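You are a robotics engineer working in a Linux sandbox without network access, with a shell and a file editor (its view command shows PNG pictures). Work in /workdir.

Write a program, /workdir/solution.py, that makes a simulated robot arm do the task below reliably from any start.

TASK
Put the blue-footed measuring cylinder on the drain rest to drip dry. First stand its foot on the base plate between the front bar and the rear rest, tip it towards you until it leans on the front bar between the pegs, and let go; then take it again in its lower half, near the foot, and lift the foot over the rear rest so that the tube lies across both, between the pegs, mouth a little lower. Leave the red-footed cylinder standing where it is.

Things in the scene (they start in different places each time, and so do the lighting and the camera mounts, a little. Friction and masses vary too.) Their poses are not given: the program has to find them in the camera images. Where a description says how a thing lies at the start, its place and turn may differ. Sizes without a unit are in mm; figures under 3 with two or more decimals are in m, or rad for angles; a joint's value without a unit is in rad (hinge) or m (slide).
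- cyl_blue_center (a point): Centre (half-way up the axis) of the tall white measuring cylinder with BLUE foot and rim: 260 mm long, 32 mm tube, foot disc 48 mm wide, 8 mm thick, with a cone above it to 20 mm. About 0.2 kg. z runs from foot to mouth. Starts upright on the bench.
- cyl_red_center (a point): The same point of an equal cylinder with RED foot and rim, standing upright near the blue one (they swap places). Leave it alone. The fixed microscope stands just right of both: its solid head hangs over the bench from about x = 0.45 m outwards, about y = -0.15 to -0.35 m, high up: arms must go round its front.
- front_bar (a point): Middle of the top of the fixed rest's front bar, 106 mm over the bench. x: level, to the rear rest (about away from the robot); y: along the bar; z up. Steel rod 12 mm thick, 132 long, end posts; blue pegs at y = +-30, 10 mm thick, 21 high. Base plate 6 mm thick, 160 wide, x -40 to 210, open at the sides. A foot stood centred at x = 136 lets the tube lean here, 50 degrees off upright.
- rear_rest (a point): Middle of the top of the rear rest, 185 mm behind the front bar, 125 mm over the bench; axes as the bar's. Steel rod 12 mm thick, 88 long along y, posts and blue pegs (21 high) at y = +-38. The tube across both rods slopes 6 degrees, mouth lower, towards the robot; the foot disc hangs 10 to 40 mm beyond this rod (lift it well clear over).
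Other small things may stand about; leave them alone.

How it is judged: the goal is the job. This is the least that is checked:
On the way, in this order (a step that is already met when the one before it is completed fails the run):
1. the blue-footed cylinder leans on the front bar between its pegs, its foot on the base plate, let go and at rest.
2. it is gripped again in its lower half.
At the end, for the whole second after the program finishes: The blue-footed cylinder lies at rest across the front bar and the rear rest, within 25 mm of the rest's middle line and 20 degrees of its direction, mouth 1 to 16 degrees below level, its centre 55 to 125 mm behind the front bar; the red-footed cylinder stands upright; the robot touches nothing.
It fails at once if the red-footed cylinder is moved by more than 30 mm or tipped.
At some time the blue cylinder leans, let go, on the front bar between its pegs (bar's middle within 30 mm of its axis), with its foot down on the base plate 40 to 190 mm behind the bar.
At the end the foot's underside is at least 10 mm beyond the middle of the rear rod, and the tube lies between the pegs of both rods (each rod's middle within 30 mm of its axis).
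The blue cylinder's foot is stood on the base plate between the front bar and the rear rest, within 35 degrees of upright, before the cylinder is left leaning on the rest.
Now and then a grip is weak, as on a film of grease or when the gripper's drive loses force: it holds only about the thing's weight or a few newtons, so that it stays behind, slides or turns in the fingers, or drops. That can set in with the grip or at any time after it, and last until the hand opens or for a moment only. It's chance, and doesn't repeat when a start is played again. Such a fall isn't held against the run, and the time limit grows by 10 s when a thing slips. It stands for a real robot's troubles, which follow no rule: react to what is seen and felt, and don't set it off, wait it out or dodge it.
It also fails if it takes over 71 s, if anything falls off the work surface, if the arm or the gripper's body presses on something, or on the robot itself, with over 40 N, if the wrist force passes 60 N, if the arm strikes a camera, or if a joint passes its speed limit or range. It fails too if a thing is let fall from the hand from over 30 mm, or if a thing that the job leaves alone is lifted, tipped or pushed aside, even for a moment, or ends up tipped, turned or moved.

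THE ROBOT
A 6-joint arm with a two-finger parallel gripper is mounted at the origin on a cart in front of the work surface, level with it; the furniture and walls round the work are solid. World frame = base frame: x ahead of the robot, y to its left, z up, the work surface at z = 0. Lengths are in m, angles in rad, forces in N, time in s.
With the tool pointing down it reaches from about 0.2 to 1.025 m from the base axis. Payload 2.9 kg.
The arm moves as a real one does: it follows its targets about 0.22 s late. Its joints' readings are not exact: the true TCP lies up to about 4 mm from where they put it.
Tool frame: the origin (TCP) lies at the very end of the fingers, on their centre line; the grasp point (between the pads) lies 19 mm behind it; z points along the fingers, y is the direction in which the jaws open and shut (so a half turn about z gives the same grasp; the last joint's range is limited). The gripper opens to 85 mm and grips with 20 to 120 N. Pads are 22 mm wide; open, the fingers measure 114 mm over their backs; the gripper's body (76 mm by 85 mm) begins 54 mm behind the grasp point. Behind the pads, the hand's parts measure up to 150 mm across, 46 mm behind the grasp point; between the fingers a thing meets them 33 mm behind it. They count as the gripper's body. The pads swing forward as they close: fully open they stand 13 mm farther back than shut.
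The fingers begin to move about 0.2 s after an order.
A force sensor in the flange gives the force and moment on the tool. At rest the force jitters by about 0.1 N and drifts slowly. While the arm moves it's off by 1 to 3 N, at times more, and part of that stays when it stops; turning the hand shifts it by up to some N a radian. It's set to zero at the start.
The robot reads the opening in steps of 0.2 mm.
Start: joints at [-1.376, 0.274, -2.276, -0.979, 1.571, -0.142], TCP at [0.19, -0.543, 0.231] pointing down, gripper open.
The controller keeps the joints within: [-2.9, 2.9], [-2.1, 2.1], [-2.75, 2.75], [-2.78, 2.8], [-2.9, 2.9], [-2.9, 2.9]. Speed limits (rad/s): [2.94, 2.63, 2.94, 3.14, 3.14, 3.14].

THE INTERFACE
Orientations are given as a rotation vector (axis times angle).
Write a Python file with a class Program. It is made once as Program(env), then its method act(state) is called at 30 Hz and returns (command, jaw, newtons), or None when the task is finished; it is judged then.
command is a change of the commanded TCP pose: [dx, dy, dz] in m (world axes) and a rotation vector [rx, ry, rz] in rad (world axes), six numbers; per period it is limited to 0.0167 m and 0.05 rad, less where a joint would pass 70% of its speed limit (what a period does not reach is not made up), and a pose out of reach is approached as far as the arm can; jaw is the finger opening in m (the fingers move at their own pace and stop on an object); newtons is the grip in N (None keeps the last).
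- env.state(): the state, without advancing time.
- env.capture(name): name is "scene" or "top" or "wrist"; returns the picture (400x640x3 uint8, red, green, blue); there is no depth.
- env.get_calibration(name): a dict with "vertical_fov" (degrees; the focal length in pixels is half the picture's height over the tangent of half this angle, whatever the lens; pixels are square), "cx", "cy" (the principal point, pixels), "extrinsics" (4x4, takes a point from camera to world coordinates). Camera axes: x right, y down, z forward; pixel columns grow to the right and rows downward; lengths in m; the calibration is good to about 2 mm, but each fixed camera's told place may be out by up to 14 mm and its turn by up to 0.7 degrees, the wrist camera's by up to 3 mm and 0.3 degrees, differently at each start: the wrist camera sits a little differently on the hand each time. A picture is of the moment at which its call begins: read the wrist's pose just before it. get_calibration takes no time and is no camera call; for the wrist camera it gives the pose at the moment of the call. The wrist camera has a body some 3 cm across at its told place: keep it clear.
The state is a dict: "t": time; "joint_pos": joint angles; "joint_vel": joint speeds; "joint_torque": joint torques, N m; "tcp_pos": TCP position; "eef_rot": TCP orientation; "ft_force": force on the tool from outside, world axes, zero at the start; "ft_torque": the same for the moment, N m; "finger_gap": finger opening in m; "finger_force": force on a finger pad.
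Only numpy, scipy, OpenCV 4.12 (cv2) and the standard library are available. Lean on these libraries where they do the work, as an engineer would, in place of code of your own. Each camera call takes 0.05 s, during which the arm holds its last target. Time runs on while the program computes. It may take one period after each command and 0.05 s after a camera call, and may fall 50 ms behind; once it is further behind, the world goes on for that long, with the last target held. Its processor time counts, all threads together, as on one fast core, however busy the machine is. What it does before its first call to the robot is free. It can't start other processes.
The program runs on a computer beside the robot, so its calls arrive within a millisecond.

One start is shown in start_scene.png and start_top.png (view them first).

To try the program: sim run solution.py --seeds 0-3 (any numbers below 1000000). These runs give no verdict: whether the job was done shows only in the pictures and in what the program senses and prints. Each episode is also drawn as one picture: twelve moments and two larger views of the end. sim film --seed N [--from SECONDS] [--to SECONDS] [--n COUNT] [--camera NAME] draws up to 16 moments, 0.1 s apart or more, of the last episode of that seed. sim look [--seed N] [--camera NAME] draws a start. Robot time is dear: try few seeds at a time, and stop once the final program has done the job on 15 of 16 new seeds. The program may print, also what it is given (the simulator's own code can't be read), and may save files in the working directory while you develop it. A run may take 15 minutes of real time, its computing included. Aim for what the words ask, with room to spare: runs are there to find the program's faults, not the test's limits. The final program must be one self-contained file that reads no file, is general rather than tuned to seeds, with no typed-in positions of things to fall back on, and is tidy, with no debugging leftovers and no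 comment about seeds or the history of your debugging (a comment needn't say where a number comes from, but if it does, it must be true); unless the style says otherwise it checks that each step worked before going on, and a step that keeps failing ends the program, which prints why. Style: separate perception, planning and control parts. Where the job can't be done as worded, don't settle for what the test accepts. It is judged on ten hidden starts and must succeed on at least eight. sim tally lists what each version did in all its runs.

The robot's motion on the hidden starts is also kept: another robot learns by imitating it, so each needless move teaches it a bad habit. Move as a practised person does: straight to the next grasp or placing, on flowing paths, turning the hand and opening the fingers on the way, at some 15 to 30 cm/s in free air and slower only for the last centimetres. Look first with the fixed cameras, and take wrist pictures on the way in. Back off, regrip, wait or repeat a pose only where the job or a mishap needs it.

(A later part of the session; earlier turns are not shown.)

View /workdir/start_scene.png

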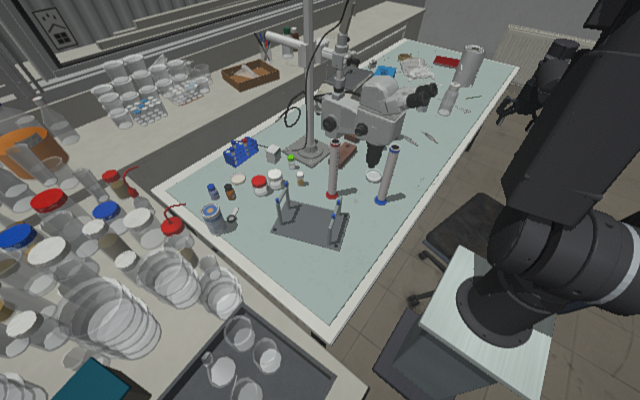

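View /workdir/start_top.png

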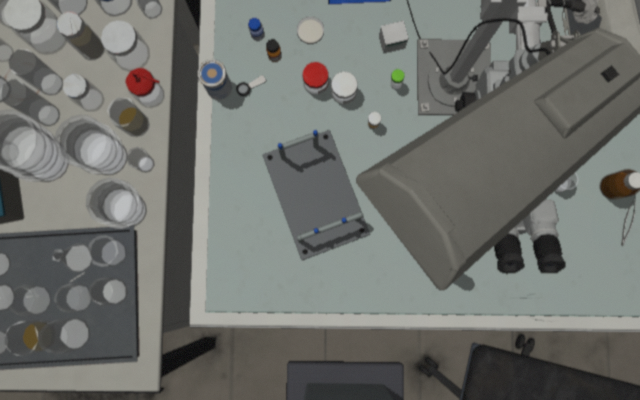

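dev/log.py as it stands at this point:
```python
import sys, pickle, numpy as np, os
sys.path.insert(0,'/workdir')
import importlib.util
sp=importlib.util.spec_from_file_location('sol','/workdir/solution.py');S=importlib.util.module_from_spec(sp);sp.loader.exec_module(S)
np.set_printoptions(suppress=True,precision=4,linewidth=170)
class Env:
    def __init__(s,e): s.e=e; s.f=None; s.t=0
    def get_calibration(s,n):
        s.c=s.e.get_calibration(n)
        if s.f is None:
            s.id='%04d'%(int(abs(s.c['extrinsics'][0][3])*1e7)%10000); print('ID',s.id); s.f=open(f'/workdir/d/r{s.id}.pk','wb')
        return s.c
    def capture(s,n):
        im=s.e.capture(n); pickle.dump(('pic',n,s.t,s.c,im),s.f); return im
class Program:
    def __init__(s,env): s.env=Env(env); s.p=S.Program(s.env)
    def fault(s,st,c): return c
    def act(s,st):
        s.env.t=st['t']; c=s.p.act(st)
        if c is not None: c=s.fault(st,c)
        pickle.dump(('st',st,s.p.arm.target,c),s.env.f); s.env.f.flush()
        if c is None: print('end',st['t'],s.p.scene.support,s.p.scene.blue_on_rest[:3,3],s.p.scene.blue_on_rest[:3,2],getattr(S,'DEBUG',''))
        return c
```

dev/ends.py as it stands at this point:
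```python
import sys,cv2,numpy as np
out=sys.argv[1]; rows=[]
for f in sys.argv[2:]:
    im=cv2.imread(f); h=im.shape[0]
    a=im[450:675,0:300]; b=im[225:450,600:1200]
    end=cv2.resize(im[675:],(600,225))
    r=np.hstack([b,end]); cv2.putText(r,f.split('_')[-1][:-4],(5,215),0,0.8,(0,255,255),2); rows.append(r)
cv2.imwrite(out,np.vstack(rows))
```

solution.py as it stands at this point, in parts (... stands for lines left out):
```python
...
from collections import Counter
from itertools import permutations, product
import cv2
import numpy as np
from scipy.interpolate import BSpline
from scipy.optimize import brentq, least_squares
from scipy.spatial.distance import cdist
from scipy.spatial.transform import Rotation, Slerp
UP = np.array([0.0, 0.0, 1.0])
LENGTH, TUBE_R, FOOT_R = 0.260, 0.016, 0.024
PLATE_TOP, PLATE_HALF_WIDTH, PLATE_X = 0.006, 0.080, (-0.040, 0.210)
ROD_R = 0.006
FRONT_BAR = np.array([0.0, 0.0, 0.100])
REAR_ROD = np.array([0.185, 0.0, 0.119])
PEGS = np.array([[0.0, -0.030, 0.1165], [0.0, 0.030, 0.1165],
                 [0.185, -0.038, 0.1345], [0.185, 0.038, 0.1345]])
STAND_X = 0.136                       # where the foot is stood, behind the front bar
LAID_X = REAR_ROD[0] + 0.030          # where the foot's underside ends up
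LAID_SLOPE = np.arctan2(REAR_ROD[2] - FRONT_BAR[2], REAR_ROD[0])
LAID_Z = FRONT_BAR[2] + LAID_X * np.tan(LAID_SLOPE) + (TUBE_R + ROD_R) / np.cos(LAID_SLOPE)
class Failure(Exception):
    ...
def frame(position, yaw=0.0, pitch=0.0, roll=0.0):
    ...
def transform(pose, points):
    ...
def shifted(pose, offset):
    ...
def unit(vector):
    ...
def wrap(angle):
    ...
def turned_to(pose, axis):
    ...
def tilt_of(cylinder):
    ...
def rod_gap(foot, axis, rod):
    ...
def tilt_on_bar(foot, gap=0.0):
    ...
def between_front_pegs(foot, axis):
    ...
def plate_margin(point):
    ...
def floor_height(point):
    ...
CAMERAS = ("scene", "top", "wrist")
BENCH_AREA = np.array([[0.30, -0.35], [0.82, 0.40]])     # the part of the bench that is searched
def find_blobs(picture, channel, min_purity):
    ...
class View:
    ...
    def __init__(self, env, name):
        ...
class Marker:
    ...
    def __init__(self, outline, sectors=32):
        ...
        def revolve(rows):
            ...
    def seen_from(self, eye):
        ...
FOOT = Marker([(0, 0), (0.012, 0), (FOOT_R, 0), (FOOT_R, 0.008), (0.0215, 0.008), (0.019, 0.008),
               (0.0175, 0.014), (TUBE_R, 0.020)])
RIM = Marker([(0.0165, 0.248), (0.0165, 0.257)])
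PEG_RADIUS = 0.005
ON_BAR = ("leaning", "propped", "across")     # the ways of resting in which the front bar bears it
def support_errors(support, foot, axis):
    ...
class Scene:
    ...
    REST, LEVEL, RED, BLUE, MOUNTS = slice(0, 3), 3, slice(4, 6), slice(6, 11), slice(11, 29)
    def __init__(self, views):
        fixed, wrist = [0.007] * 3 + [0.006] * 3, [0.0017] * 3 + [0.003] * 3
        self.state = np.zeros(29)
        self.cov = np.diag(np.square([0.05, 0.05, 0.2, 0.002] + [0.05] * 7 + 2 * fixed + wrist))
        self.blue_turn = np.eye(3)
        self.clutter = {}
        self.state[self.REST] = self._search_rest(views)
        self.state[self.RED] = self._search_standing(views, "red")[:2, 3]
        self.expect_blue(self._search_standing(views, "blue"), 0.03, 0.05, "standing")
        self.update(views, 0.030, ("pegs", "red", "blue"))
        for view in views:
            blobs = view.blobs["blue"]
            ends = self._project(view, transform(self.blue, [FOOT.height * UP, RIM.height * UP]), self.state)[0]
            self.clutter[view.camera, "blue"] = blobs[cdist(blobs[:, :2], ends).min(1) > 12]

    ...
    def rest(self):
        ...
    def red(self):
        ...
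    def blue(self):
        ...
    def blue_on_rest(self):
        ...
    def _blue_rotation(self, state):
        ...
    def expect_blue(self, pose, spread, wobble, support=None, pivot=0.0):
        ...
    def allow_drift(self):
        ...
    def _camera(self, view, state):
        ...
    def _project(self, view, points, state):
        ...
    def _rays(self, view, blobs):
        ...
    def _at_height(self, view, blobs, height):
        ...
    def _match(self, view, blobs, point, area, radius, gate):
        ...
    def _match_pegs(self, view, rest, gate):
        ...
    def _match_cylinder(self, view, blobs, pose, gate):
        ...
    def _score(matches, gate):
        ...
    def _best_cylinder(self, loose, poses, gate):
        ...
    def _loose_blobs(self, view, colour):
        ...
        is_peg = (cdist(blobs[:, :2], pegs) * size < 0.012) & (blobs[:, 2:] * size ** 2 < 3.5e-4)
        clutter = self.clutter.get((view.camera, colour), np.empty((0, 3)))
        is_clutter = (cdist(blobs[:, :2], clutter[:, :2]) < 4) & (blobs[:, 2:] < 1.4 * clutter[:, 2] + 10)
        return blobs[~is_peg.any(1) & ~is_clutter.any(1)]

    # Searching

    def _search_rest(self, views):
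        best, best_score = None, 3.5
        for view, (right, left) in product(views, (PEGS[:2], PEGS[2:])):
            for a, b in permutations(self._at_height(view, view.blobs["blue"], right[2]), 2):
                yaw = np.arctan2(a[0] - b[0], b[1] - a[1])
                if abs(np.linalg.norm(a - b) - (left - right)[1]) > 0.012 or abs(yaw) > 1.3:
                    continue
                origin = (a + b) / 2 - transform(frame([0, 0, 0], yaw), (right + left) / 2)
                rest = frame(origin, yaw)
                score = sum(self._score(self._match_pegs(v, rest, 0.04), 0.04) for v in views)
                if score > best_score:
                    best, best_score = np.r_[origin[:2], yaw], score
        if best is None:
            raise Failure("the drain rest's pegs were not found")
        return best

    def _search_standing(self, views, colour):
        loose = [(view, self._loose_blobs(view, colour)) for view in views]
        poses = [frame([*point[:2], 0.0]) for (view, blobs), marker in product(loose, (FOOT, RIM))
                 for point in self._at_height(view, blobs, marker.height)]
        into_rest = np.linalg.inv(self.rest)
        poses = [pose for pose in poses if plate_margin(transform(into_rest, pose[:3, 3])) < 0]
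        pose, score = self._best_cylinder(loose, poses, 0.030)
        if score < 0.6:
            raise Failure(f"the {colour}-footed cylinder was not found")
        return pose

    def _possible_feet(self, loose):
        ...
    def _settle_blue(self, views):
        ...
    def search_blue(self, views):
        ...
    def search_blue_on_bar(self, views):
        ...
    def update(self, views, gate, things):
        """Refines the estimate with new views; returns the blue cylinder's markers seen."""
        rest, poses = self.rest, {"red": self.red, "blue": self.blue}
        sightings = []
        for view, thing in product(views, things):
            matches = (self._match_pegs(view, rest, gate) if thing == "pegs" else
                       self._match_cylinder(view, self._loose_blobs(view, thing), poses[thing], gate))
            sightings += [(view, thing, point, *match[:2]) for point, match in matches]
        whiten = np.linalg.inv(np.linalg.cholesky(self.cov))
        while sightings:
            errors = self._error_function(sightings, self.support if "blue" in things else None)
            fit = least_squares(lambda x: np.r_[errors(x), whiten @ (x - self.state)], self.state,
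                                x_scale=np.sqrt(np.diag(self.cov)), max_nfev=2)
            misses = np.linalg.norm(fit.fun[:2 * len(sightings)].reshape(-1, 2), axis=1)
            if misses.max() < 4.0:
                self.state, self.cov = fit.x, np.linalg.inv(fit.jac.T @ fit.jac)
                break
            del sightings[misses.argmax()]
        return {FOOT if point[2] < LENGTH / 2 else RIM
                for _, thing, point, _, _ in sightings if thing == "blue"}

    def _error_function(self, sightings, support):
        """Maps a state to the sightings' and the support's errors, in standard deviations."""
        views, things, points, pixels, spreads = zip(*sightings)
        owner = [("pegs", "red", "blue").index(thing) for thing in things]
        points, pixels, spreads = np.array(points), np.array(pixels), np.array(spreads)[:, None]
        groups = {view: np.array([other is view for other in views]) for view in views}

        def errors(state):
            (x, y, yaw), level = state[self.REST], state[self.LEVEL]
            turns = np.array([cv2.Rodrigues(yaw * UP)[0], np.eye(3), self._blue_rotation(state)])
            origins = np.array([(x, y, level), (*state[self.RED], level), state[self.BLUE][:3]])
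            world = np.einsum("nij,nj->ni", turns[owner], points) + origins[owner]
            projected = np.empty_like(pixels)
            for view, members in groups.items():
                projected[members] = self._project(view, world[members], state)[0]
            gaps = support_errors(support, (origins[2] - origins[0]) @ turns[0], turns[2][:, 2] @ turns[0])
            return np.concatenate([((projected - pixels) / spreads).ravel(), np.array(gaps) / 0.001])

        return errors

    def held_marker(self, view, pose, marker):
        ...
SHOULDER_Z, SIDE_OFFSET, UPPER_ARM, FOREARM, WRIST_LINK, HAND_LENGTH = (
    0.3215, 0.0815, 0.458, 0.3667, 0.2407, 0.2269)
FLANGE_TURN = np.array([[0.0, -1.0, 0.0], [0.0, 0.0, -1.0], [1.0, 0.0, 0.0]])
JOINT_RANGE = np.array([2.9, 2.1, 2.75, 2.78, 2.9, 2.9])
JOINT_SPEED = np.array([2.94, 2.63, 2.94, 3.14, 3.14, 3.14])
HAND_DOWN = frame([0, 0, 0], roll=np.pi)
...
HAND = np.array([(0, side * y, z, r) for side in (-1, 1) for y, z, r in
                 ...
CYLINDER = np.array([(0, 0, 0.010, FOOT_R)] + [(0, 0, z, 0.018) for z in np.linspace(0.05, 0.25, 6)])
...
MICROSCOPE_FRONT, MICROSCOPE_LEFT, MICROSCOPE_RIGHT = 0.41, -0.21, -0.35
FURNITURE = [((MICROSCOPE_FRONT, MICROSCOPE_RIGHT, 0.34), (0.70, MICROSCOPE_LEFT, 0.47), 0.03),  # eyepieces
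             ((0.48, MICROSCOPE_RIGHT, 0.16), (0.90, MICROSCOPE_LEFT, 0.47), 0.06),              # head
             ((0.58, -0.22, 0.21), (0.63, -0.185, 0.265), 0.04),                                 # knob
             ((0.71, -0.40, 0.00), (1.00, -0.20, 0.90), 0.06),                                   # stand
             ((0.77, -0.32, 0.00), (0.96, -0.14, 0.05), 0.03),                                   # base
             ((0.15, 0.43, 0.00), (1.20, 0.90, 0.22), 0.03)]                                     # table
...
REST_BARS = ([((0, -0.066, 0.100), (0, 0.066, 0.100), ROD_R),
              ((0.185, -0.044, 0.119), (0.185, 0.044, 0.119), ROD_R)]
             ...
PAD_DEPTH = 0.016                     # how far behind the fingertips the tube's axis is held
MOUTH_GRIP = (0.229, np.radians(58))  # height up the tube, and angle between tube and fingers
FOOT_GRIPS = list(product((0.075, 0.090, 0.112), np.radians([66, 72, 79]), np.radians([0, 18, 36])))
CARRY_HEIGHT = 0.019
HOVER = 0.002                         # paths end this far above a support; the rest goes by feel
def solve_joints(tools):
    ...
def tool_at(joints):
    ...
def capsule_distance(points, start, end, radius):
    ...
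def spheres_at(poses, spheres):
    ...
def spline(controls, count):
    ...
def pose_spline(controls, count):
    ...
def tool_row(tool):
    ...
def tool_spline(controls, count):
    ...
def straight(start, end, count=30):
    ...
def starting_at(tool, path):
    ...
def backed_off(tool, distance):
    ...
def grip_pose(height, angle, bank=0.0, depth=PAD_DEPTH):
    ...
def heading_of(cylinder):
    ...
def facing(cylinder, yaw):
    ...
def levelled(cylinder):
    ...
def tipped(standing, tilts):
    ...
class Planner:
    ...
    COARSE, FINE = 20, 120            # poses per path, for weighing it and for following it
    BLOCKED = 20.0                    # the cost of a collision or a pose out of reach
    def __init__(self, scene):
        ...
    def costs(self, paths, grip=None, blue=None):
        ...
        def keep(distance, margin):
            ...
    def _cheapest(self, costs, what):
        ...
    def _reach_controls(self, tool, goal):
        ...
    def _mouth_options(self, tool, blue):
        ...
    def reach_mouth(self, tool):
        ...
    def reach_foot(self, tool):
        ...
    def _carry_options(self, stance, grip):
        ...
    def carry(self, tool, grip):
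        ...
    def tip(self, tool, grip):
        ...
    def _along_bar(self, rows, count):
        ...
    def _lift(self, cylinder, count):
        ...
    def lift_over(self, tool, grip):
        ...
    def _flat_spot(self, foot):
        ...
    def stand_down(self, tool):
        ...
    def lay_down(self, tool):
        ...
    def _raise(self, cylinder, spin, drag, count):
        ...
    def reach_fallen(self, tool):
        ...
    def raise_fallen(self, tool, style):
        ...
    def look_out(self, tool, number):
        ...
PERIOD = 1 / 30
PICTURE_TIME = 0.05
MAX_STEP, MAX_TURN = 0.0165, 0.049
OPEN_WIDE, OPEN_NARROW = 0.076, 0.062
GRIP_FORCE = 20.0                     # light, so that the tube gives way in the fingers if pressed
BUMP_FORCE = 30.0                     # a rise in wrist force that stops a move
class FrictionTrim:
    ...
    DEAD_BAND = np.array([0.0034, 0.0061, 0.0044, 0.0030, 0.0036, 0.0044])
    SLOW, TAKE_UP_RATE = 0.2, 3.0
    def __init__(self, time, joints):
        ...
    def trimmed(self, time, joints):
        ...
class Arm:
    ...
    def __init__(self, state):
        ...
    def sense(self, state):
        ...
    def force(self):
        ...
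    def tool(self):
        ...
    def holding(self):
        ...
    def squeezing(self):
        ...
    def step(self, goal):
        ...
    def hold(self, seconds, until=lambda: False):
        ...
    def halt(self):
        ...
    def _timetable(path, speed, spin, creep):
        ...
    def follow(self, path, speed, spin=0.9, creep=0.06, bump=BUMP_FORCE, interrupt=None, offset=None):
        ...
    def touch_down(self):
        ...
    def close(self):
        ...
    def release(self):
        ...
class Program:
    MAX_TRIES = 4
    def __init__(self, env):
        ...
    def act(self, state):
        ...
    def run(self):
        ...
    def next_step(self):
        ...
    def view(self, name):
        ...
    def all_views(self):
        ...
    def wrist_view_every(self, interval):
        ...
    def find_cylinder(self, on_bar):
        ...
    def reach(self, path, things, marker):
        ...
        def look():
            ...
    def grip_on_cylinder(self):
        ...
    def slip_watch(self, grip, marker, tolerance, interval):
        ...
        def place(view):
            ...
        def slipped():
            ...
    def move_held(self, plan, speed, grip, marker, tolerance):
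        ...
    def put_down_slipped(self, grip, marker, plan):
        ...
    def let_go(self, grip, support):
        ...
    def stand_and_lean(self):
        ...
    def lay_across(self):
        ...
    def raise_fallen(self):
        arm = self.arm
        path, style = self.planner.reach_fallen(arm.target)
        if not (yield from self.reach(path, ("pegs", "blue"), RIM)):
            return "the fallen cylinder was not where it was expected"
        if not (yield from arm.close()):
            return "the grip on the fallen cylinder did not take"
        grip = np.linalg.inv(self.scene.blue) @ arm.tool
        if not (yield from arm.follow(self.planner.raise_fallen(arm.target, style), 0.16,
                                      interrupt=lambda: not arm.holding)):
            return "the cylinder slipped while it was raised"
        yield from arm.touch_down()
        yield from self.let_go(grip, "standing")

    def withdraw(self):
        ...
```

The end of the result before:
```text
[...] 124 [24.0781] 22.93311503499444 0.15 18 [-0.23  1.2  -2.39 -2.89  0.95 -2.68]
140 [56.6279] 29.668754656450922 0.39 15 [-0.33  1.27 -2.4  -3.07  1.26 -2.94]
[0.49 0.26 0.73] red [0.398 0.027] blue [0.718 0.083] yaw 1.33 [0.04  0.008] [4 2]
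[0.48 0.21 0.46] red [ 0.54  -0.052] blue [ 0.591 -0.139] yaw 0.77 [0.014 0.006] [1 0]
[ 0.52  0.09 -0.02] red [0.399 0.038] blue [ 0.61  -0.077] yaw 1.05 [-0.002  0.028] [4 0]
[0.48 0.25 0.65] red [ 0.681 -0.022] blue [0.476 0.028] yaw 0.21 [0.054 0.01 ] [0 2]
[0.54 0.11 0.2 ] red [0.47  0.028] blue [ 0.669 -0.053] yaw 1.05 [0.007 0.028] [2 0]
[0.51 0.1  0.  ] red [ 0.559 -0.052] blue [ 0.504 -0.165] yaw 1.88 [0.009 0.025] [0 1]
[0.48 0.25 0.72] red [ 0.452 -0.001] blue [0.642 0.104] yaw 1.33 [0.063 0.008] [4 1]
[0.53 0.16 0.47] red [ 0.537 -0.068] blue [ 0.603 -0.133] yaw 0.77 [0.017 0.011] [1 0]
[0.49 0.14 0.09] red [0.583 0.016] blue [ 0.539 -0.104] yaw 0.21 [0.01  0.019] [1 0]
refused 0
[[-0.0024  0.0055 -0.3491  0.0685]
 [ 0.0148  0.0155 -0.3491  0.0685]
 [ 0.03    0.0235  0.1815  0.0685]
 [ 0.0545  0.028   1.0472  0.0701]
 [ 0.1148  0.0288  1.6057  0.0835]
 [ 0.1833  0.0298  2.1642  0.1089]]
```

```bash
cd /workdir && sim run dev/log.py --seeds 111 | tee d/last.txt; python3 - <<'E'
from dev.replay import *
st,p=load('2309')
print([(round(s['t'],1),round(float(np.linalg.norm(s['ft_force'])),1)) for s,_,_ in st[::9]])
P,e=replay('2309',5.2);print(P.scene.state[:9])
E
cp $(grep -o '/workdir/pics/film[^ ]*png' d/last.txt) pics/cur.png
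```

View /workdir/pics/cur.png

```text
seed 111: ran (19.25 s)
  peaks (forces smoothed over 0.04 s; joint_speed as a share of its limit): {'wrist_N': 12.6, 'joint_speed': 0.46}
  printed:
    ID 2309
    end 17.8 across [ 0.2176 -0.0006  0.1446] [-0.9947  0.0081 -0.1027] 
seed 111 drawn, picture: /workdir/pics/film_58_111.png
1 run
[(0.0, 0.0), (0.4, 2.3), (0.7, 1.0), (1.0, 1.0), (1.3, 1.9), (1.6, 1.3), (1.9, 1.8), (2.2, 1.2), (2.5, 3.9), (2.8, 2.6), (3.1, 4.3), (3.5, 3.1), (3.9, 3.1), (4.2, 4.2), (4.5, 2.9), (4.9, 4.0), (5.2, 3.5), (5.5, 3.5), (5.8, 2.7), (6.2, 6.5), (6.5, 3.5), (6.9, 3.3), (7.2, 4.1), (7.6, 3.7), (8.0, 5.1), (8.3, 4.4), (8.7, 5.3), (9.0, 4.4), (9.3, 3.7), (9.7, 3.7), (10.0, 3.9), (10.3, 3.6), (10.6, 2.6), (10.9, 2.8), (11.2, 2.6), (11.5, 1.9), (11.8, 2.4), (12.1, 2.9), (12.4, 2.5), (12.8, 2.2), (13.2, 3.0), (13.5, 2.1), (13.8, 2.8), (14.2, 3.1), (14.5, 4.6), (14.8, 2.9), (15.2, 1.8), (15.6, 3.1), (15.9, 1.9), (16.2, 2.1), (16.6, 3.3), (16.9, 2.9), (17.2, 2.9), (17.5, 2.0), (17.8, 2.3)]
[ 0.4669  0.1672  0.542   0.0003  0.6454 -0.046   0.5332 -0.1606  0.0003]
```

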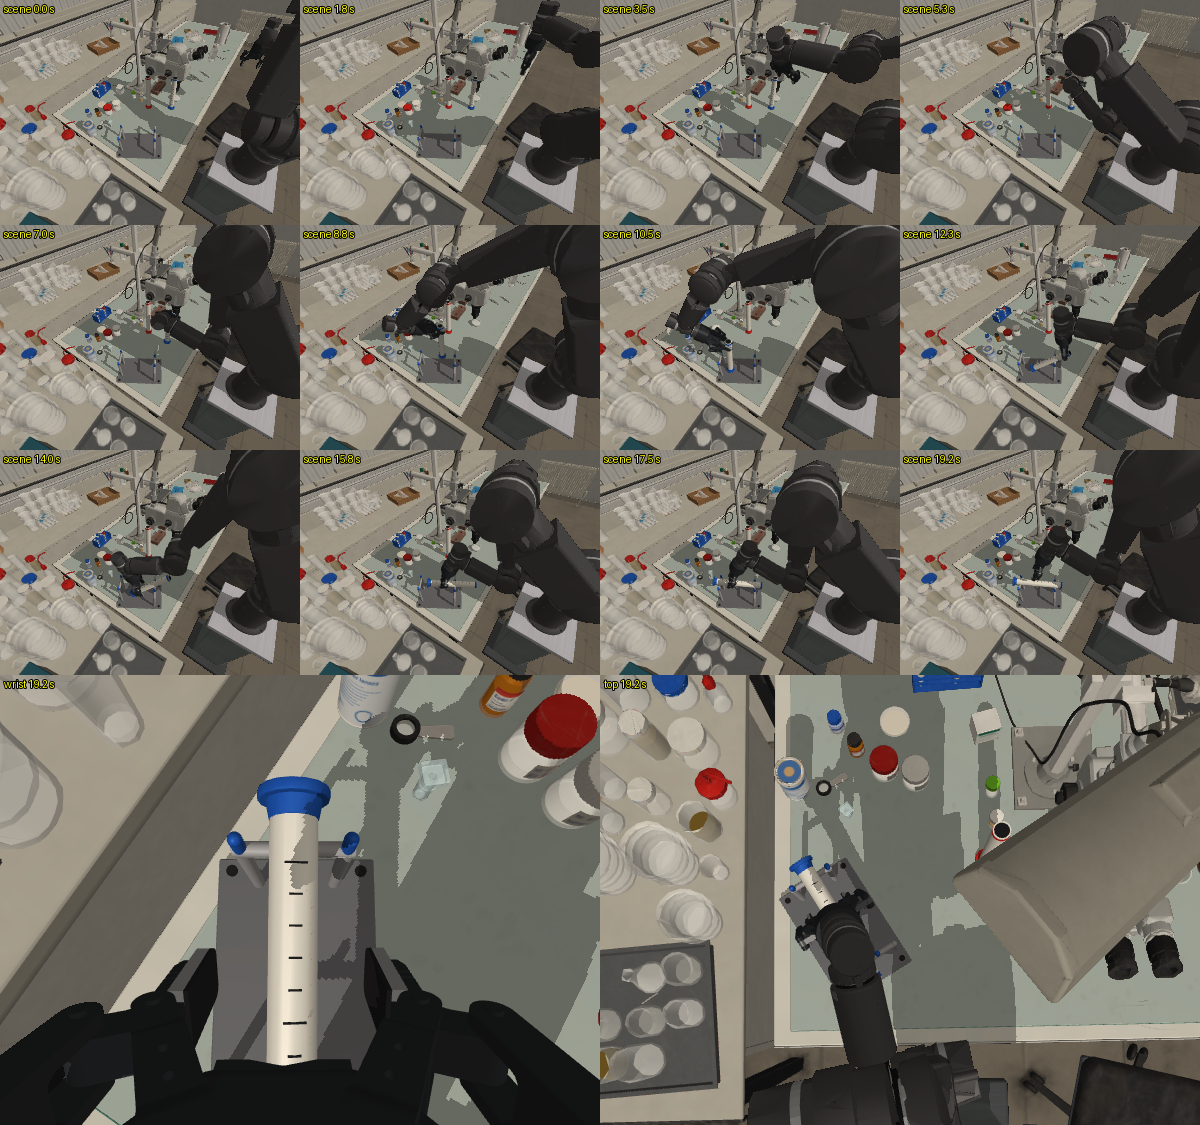

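```bash
cd /workdir && python3 -m pyflakes solution.py; sim run solution.py --seeds 200-205 | tee d/last.txt | grep -v drawn; python3 dev/ends.py pics/e3.png $(grep -o '/workdir/pics/film[^ ]*png' d/last.txt)
```

View /workdir/pics/e3.png

```text
seed 200: ran (18.12 s)
  peaks (forces smoothed over 0.04 s; joint_speed as a share of its limit): {'wrist_N': 26.23, 'joint_speed': 0.46}
seed 201: ran (17.11 s, 0.09 s of it while the program computed)
  peaks (forces smoothed over 0.04 s; joint_speed as a share of its limit): {'wrist_N': 20.76, 'joint_speed': 0.46}
seed 202: ran (16.77 s, 0.2 s of it while the program computed)
  peaks (forces smoothed over 0.04 s; joint_speed as a share of its limit): {'wrist_N': 31.31, 'joint_speed': 0.46}
seed 203: ran (46.39 s, 1.41 s of it while the program computed)
  peaks (forces smoothed over 0.04 s; joint_speed as a share of its limit): {'wrist_N': 26.68, 'joint_speed': 0.46}
  printed:
    At 15.2 s the cylinder was not seen lying across the rest; looking at the cylinder again.
    At 22.1 s the cylinder was not seen lying across the rest; looking at the cylinder again.
    At 29.1 s the cylinder was not seen lying across the rest; looking at the cylinder again.
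    At 35.9 s the cylinder was not seen lying across the rest; looking at the cylinder again.
    Giving up: the cylinder was not found at rest after a mishap.
seed 204: ran (17.72 s, 0.05 s of it while the program computed)
  peaks (forces smoothed over 0.04 s; joint_speed as a share of its limit): {'wrist_N': 26.75, 'joint_speed': 0.46}
seed 205: ran (19.17 s)
  peaks (forces smoothed over 0.04 s; joint_speed as a share of its limit): {'wrist_N': 33.02, 'joint_speed': 0.46}
6 run
```

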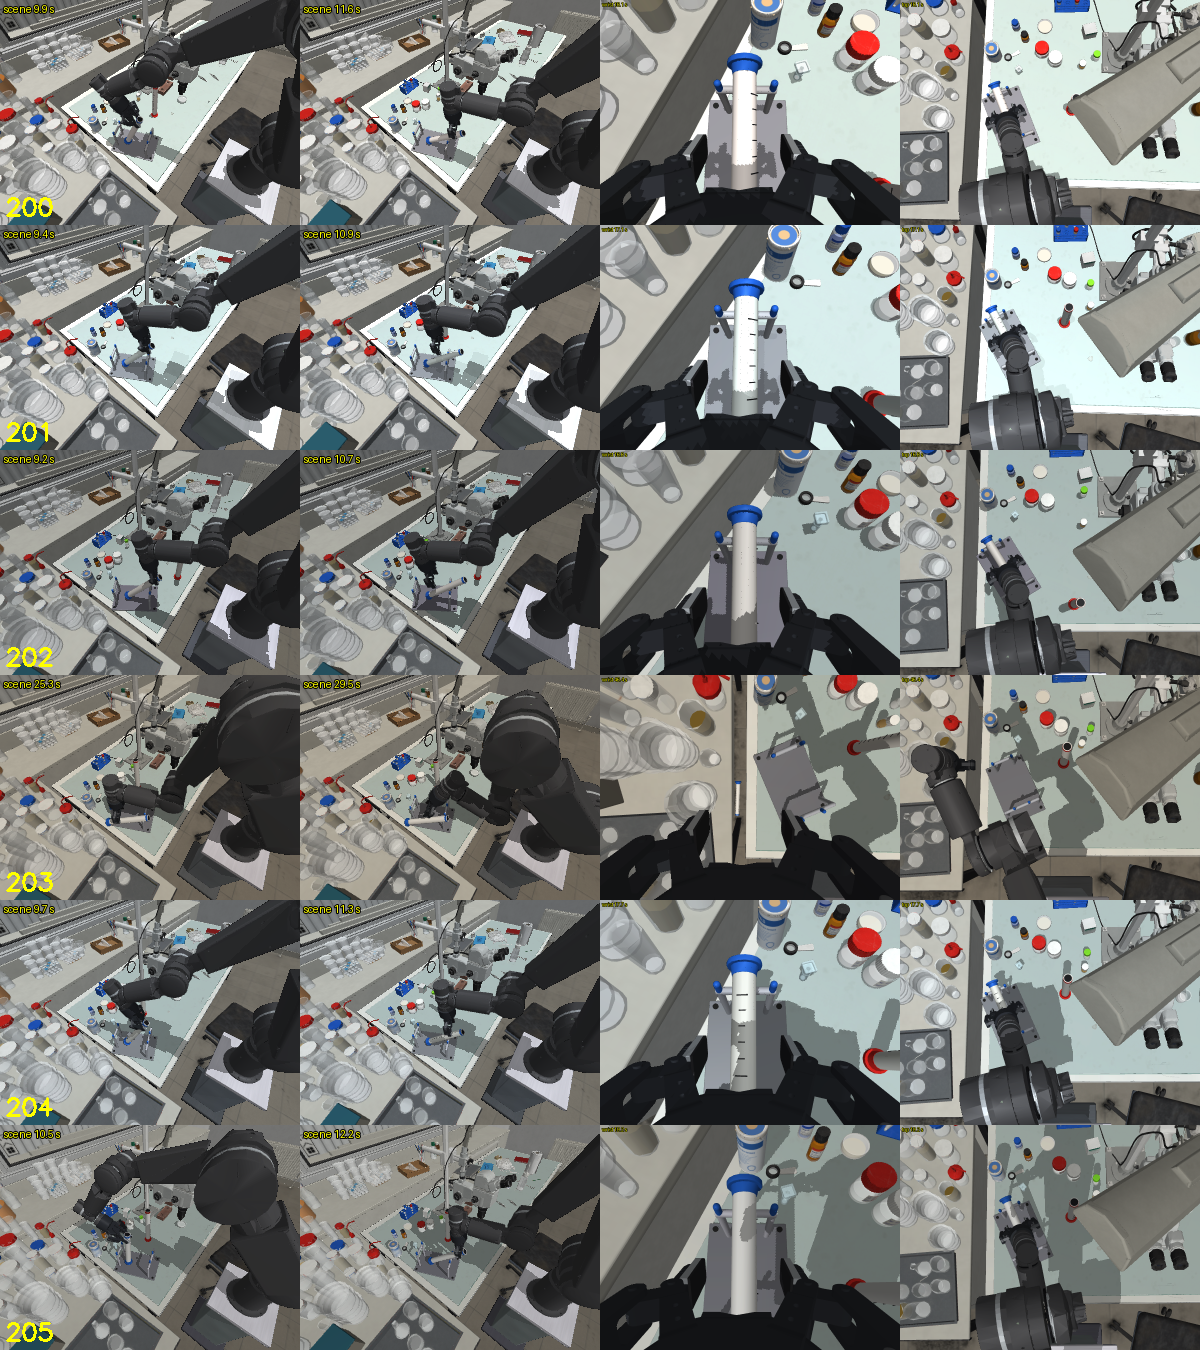

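```bash
cd /workdir && cp $(grep -o '/workdir/pics/film[^ ]*_203.png' d/last.txt) pics/cur.png; cp $(sim film --seed 203 --from 8 --to 17 --n 16 --camera wrist | awk '{print $2}') pics/cur2.png
```

View /workdir/pics/cur.png

View /workdir/pics/cur2.png

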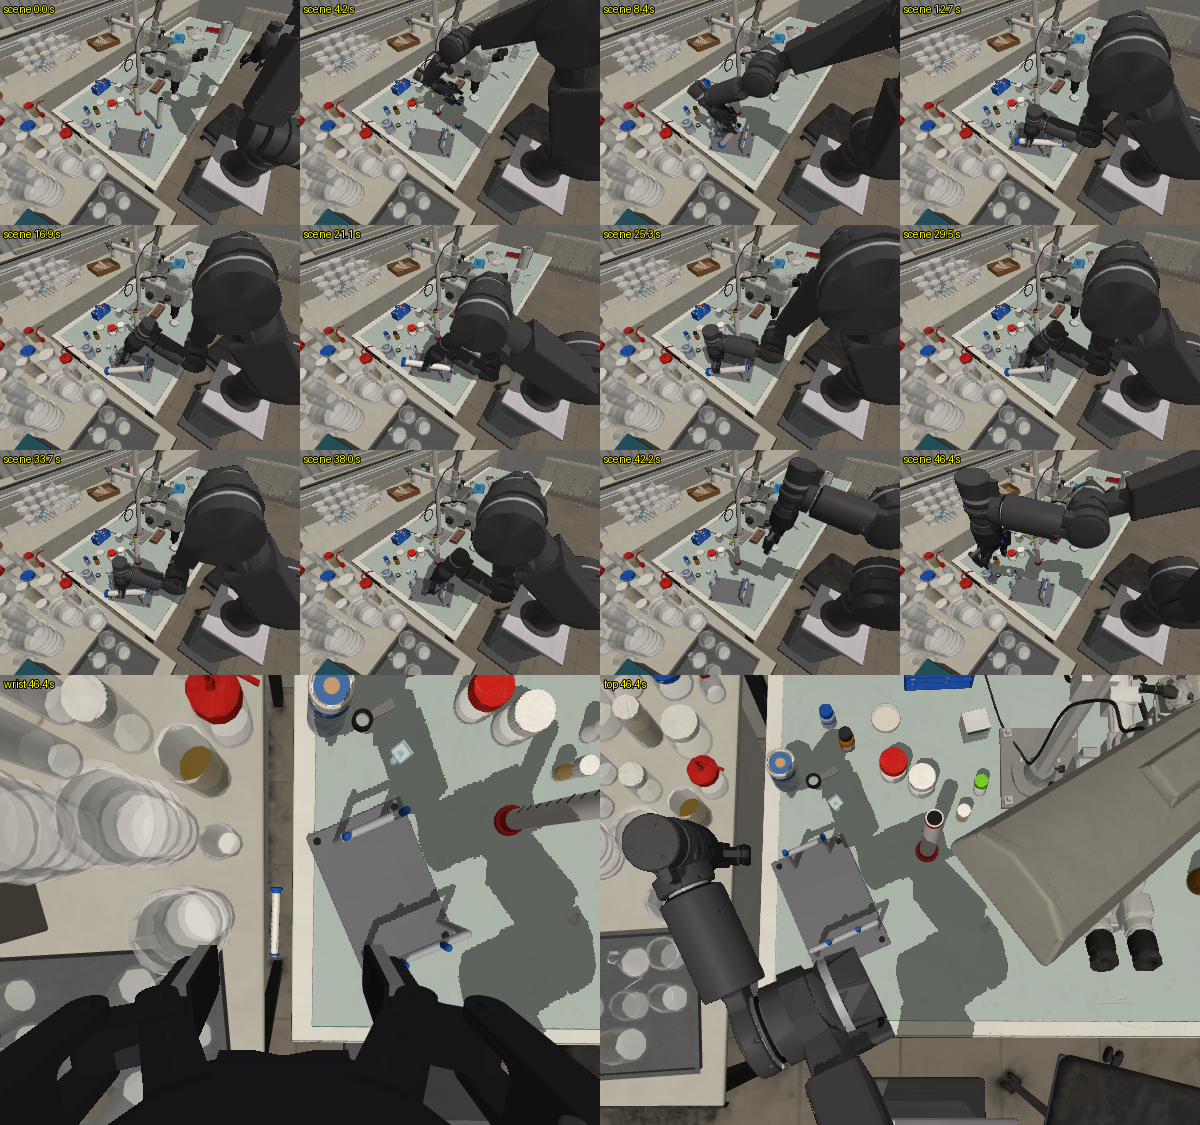

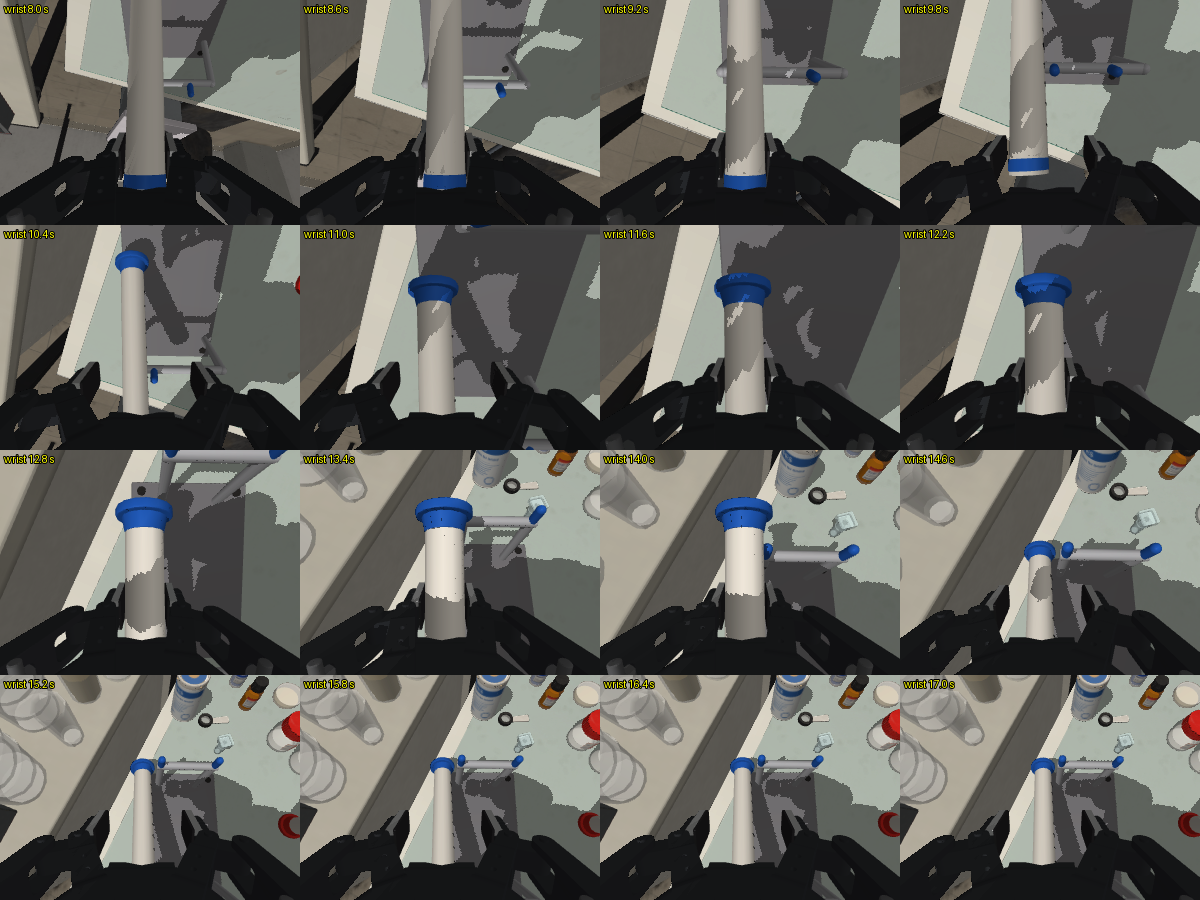

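```bash
cd /workdir && mkdir -p d/s && cat > dev/snap.py <<'E'
import pickle
class Program:
    def __init__(s,env): s.e=env
    def act(s,st):
        g={n:(s.e.get_calibration(n),s.e.capture(n)) for n in('scene','top')};g['st']=st
        i='%04d'%(int(abs(g['scene'][0]['extrinsics'][0][3])*1e7)%10000);print('ID',i)
        pickle.dump(g,open(f'/workdir/d/s/{i}.pk','wb'))
E
sim run dev/snap.py --seeds 203; python3 - <<'E'
from dev.off import *
import glob
g=pickle.load(open(glob.glob('d/s/*')[0],'rb'));e=Env(g);V=[S.View(e,'scene'),S.View(e,'top')];sc=S.Scene(V);print(sc.state)
L=[]
for v,n in zip(V,('scene','top')):
    im=cv2.resize(g[n][1],None,fx=2,fy=2)
    for b in v.blobs['blue']: cv2.circle(im,(int(2*b[0]),int(2*b[1])),7,(255,255,0),1)
    for p in sc._project(v,S.transform(sc.rest,S.PEGS),sc.state)[0]: cv2.drawMarker(im,(int(2*p[0]),int(2*p[1])),(255,0,0),0,8)
    L.append(im[200:700,200:900]);print([(p,m) for p,m in sc._match_pegs(v,sc.rest,.04)]);print(sc._at_height(v,v.blobs['blue'],.12))
sv('d/a.png',np.hstack(L))
E
```

View /workdir/d/a.png

```text
seed 203: ran (1.4 s)
  peaks (forces smoothed over 0.04 s; joint_speed as a share of its limit): {'wrist_N': 0.02, 'joint_speed': 0.0}
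  printed:
    ID 8405
1 run
[ 0.4937  0.2177  0.4252 -0.0002  0.7114 -0.0023  0.5303  0.0067 -0.0002  0.0001 -0.0001  0.003  -0.0053  0.0011  0.003   0.0021 -0.0004 -0.0068  0.0006
 -0.0005 -0.0006 -0.0068  0.0002  0.      0.      0.      0.      0.      0.    ]
[(array([ 0.    , -0.03  ,  0.1165]), (array([309. , 245.5]), np.float64(0.657247232456725), np.float64(0.00031292717806485784))), (array([ 0.185 , -0.038 ,  0.1345]), (array([246.8235, 234.0588]), np.float64(0.6590555625847347), np.float64(0.015280208438872967)))]
[[ 0.5842 -0.0934  0.12  ]
 [ 0.7148  0.1979  0.12  ]
 [ 0.8068  0.3014  0.12  ]
 [ 0.4896  0.0823  0.12  ]
 [ 0.5292  0.1379  0.12  ]
 [ 0.6818  0.2702  0.12  ]
 [ 0.5047  0.1923  0.12  ]]
[(array([ 0.    , -0.03  ,  0.1165]), (array([272.1364, 217.5455]), np.float64(0.7948646926742011), np.float64(0.0003634649650621704))), (array([0.    , 0.03  , 0.1165]), (array([244.2632, 229.6316]), np.float64(0.9794835084614095), np.float64(0.00012390573128936224))), (array([ 0.185 , -0.038 ,  0.1345]), (array([238.6818, 131.1818]), np.float64(0.9638476795398416), np.float64(0.0002037680432252787))), (array([0.185 , 0.038 , 0.1345]), (array([203.9091, 146.2727]), np.float64(0.9848501226370231), np.float64(0.00023960777875678058)))]
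[[0.6815 0.2612 0.12  ]
 [0.6495 0.3308 0.12  ]
 [0.5057 0.1898 0.12  ]
 [0.4864 0.072  0.12  ]
 [0.481  0.2448 0.12  ]]
```

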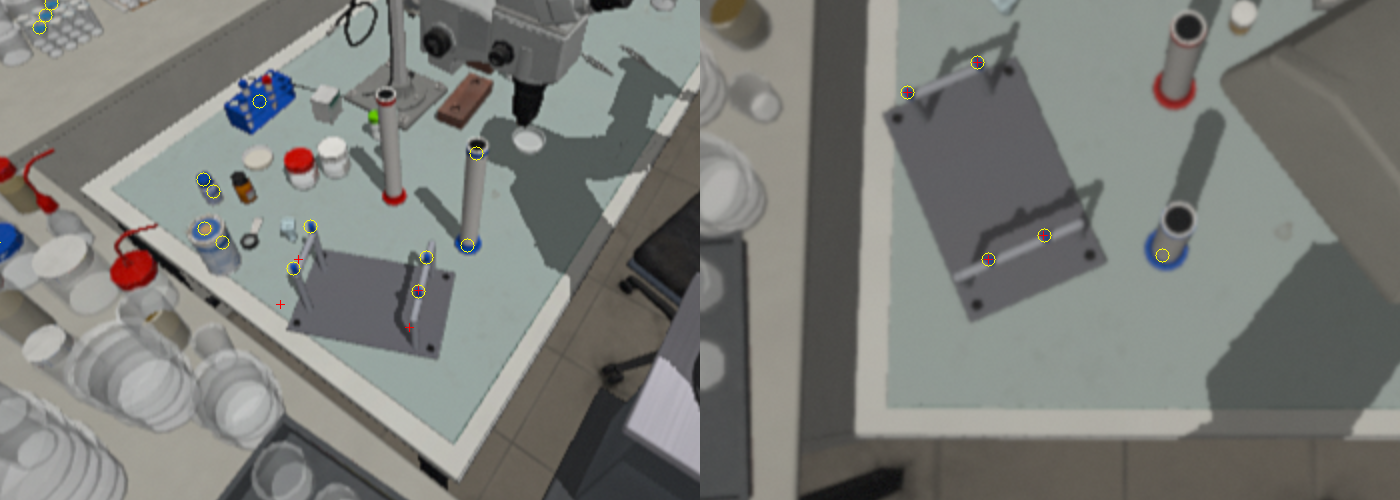

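```bash
cd /workdir && cp solution.py dev/solution_v2.py && python3 - <<'E'
s=open('solution.py').read()
def rep(a,b):
    global s
    assert s.count(a)==1,a
    s=s.replace(a,b)
rep("[0.007] * 3 + [0.006] * 3","[0.008] * 3 + [0.007] * 3")
rep("        self.state[self.REST] = self._search_rest(views)\n","        self._locate_rest(views)\n")
rep('''"standing")
        self.update(views, 0.030, ("pegs", "red", "blue"))''','''"standing")
        self.update(views, 0.030, ("red", "blue"))''')
a=s.index("    def _search_rest(self");b=s.index("    def _search_standing")
s=s[:a]+'''    def _search_rest(self, view):
        """The best fit of the pegs' pattern in one view, as (score, (x, y, yaw), matches)."""
        fits = [(0.0, None, [])]
        for right, left in (PEGS[:2], PEGS[2:]):
            for a, b in permutations(self._at_height(view, view.blobs["blue"], right[2]), 2):
                yaw = np.arctan2(a[0] - b[0], b[1] - a[1])
                if abs(np.linalg.norm(a - b) - (left - right)[1]) < 0.012 and abs(yaw) < 1.3:
                    origin = (a + b) / 2 - transform(frame([0, 0, 0], yaw), (right + left) / 2)
                    matches = list(self._match_pegs(view, frame(origin, yaw), 0.018))
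                    fits.append((self._score(matches, 0.018), np.r_[origin[:2], yaw], matches))
        return max(fits, key=lambda fit: fit[0])

    def _locate_rest(self, views):
        """Searches each view by itself, as the cameras may disagree by a peg's spacing, then fits all."""
        fits = [self._search_rest(view) for view in views]
        _, best, matches = max(fits, key=lambda fit: fit[0])
        if len(matches) < 3:
            raise Failure("the drain rest's pegs were not found")
        self.state[self.REST] = best
        self._fit([(view, "pegs", peg, *match[:2]) for view, (_, place, matches) in zip(views, fits)
                   if len(matches) >= 3 and np.abs(place - best).max() < 0.1 for peg, match in matches])

'''+s[b:]
a=s.index("        whiten = np.linalg.inv(np.linalg.cholesky");b=s.index("    def _error_function")
s=s[:a]+'''        kept = self._fit(sightings, self.support if "blue" in things else None)
        return {FOOT if point[2] < LENGTH / 2 else RIM for _, thing, point, _, _ in kept if thing == "blue"}

    def _fit(self, sightings, support=None):
        """Folds sightings into the estimate, dropping those that do not fit; returns the others."""
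        whiten = np.linalg.inv(np.linalg.cholesky(self.cov))
        while sightings:
            errors = self._error_function(sightings, support)
            fit = least_squares(lambda x: np.r_[errors(x), whiten @ (x - self.state)], self.state,
                                x_scale=np.sqrt(np.diag(self.cov)), max_nfev=2)
            misses = np.linalg.norm(fit.fun[:2 * len(sightings)].reshape(-1, 2), axis=1)
            if misses.max() < 4.0:
                self.state, self.cov = fit.x, np.linalg.inv(fit.jac.T @ fit.jac)
                break
            del sightings[misses.argmax()]
        return sightings

'''+s[b:]
rep("[0.05, 0.05, 0.2, 0.002]","[0.2, 0.2, 0.2, 0.002]")
open('solution.py','w').write(s)
E
cat > dev/cal.py <<'E'
from dev.replay import *
import glob,sys,importlib,copy
N=S;M=importlib.import_module(sys.argv[1]);K=int(sys.argv[2]);ext=len(sys.argv)>3
rng=np.random.default_rng(0)
def run(mod,V,W):
    sc=mod.Scene(V);s0=sc.state.copy();seen=set()
    for v in W: sc.allow_drift();seen|=sc.update([v],mod.__dict__.get('REACH_GATE',.025),('pegs','red','blue'))
    return sc,s0,mod.RIM in seen
bad=0;n=0;E0=[];E1=[]
for f in sorted(glob.glob('d/r*.pk')):
    st,p=load(f[3:7]);tg=next((s['t'] for s,_,c in st if c and c[1]<.01),None)
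    if tg is None: continue
    e=REnv(p);V=[N.View(e,'scene'),N.View(e,'top')];W=[N.View(REnv([q]),'wrist') for q in p[2:] if q[1]<tg-.2]
    ref,s0,_=run(N,V,W)
    if K==0: print(f,(1e3*(s0-ref.state))[[0,1,4,5,6,7]].round(0),(ref.state[11:23]*1e3).round(0))
    for k in range(K):
        V2=[]
        for v in V:
            r,eye=ref._camera(v,ref.state);w=copy.copy(v);w.pose=np.eye(4)
            u=rng.uniform(-1,1,6)
            if ext: u=np.sign(u)*np.abs(u)**.3
            w.pose[:3,:3]=R.from_rotvec(u[3:]*.0122).as_matrix()@r;w.pose[:3,3]=eye+u[:3]*.014;V2.append(w)
        n+=1
        try:
            sc,s1,ok=run(M,V2,W);d=(sc.state-ref.state)[[0,1,4,5,6,7]]*1e3;d0=(s1-ref.state)[[0,1,4,5,6,7]]*1e3;E0.append(np.abs(d0).max());E1.append(np.abs(d).max())
            if not ok or np.abs(d).max()>8: bad+=1;print(f,ok,d0.round(),d.round())
        except M.Failure as x: bad+=1;print(f,x)
if K: print('bad',bad,'of',n,np.percentile(E0,[50,90,99]),np.percentile(E1,[50,90,99]))
E
export OMP_NUM_THREADS=1 OPENBLAS_NUM_THREADS=1; python3 -m dev.cal solution 0; python3 -m dev.cal dev.solution_v2 20 |tail -1 & python3 -m dev.cal solution 20 > d/c1.txt & python3 -m dev.cal solution 20 x > d/c2.txt; wait; cat d/c1.txt d/c2.txt
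```

```text
d/r0405.pk [-2. 14. -4. 20. -3. 20.] [ 4. -6. -1.  6.  3. -2.  6. -1. -0.  1.  6.  1.]
d/r2309.pk [-2. -3. -3. -4. -3. -3.] [-2. -3.  1.  1. -1.  0. -5.  1. -3. -1. -5. -1.]
d/r2972.pk [-0.  9.  5. 11.  1. 11.] [-1. -6.  1.  3.  1.  3.  5.  5.  2. -6.  6.  1.]
d/r2989.pk [-7.  7. -6.  6. -6.  7.] [-1. -1.  6. -0.  1.  3.  3. -4. -3.  4.  2. -4.]
d/r3473.pk [4. 6. 4. 8. 5. 7.] [ 8.  1.  3. -0.  6. -1. -1. -1.  1.  1. -1.  1.]
d/r3611.pk [-3.  7. -0.  9. -1.  8.] [-4. -4.  3.  1. -1.  1.  5.  4.  2. -5.  5.  0.]
d/r3701.pk [ 2. 10.  3. 11.  1. 14.] [ 5. -1. -7.  2.  4. -1.  8. -3. -1.  3.  8.  0.]
d/r3806.pk [-1.  7. -2. 10. -1.  9.] [-3. -6.  2.  5. -0.  1.  3.  5. -0. -5.  3. -2.]
d/r4584.pk [4. 4. 4. 5. 4. 5.] [ 5.  1.  0. -2.  3.  6.  1. -0. -4.  1.  1. -4.]
d/r4669.pk [-0.  8.  0. 12. -1. 12.] [ 3. -2.  2.  2.  2. -1.  3. -0. -1.  0.  3.  0.]
d/r4692.pk [ 4. -0.  5. -1.  7. -3.] [ 5.  4. -0. -4.  3.  0. -1. -0.  3.  0. -1. -1.]
d/r4982.pk [-6.  5. -5.  5. -4.  3.] [-4. -6. -1.  2. -3.  0.  4. -0.  1.  0.  5.  1.]
d/r5095.pk [ 1. 12.  1. 14.  2. 16.] [  3. -12.  -1.   8.   3.   1.   3.   5.   1.  -5.   3.  -1.]
d/r5131.pk [ 2. -1.  5. -2.  4. -1.] [ 4. -1. -4. -1.  2.  2. -3. -2. -2.  1. -4.  1.]
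d/r5607.pk [-3.  6.  0.  7. -0.  6.] [-1. -2.  1. -1.  1.  2.  5. -0.  0. -0.  5.  0.]
d/r5831.pk [-8.  5. -7.  4. -5.  1.] [-1. -3.  0.  1. -1.  7.  3. -6.  2.  6.  1.  1.]
d/r6656.pk [ 3.  0.  4. -0.  4.  1.] [ 5. -2. -1.  1.  3.  1. -4.  1.  1. -1. -4. -1.]
d/r6668.pk [-3.  5. -3.  6. -6.  9.] [-1. -7.  0.  5. -2. -3.  1.  2. -1. -2.  1.  2.]
d/r7380.pk [-2.  4. -3.  3. -5.  5.] [-3. -2.  2.  2. -3. -1.  2.  4.  0. -4.  2. -2.]
bad 39 of 380 [11.3873 25.4689 44.3459] [ 1.9194  9.8736 52.769 ]
d/r2309.pk True [  6.  14. -15.  40.   4.  28.] [ 11. -13.  -6.   6.   2.   1.]
d/r2309.pk True [ -3.  21. -23.  45.  -5.  33.] [ 8. -8. -8.  8.  0.  3.]
d/r2309.pk True [ -4.  10. -28.  35. -11.  25.] [ 13. -12.  -7.   6.   0.   2.]
bad 3 of 380 [10.2859 17.1412 27.4526] [1.5603 3.7105 6.6649]
d/r2309.pk True [  9.  18. -13.  44.   7.  32.] [ 11. -12.  -7.   8.   1.   2.]
d/r2309.pk True [ 15.  -9. -11.  21.  11.   1.] [ 16. -20.  -4.   5.   1.   0.]
d/r2309.pk True [ -1.  24. -20.  48.  -2.  35.] [ 7. -6. -8.  8.  1.  3.]
d/r2309.pk True [ -4.  12. -29.  37. -12.  29.] [ 13. -12.  -8.   7.  -0.   3.]
d/r3473.pk False [-27. -12. -29. -10. -27. -11.] [-27. -12. -29. -10. -27. -11.]
d/r4669.pk True [-23.  18. -20.  23. -23.  25.] [-20.  30. -16.  37. -19.  45.]
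d/r4982.pk True [ -7.   5. -36.  21. -12.  12.] [  2.  -2. -28.  14.  -2.   0.]
d/r7380.pk True [24. 27. 24. 28. 22. 31.] [10.  9.  9.  6.  6. 10.]
bad 8 of 380 [13.8517 23.1685 35.3155] [ 2.2266  4.5646 14.4268]
```

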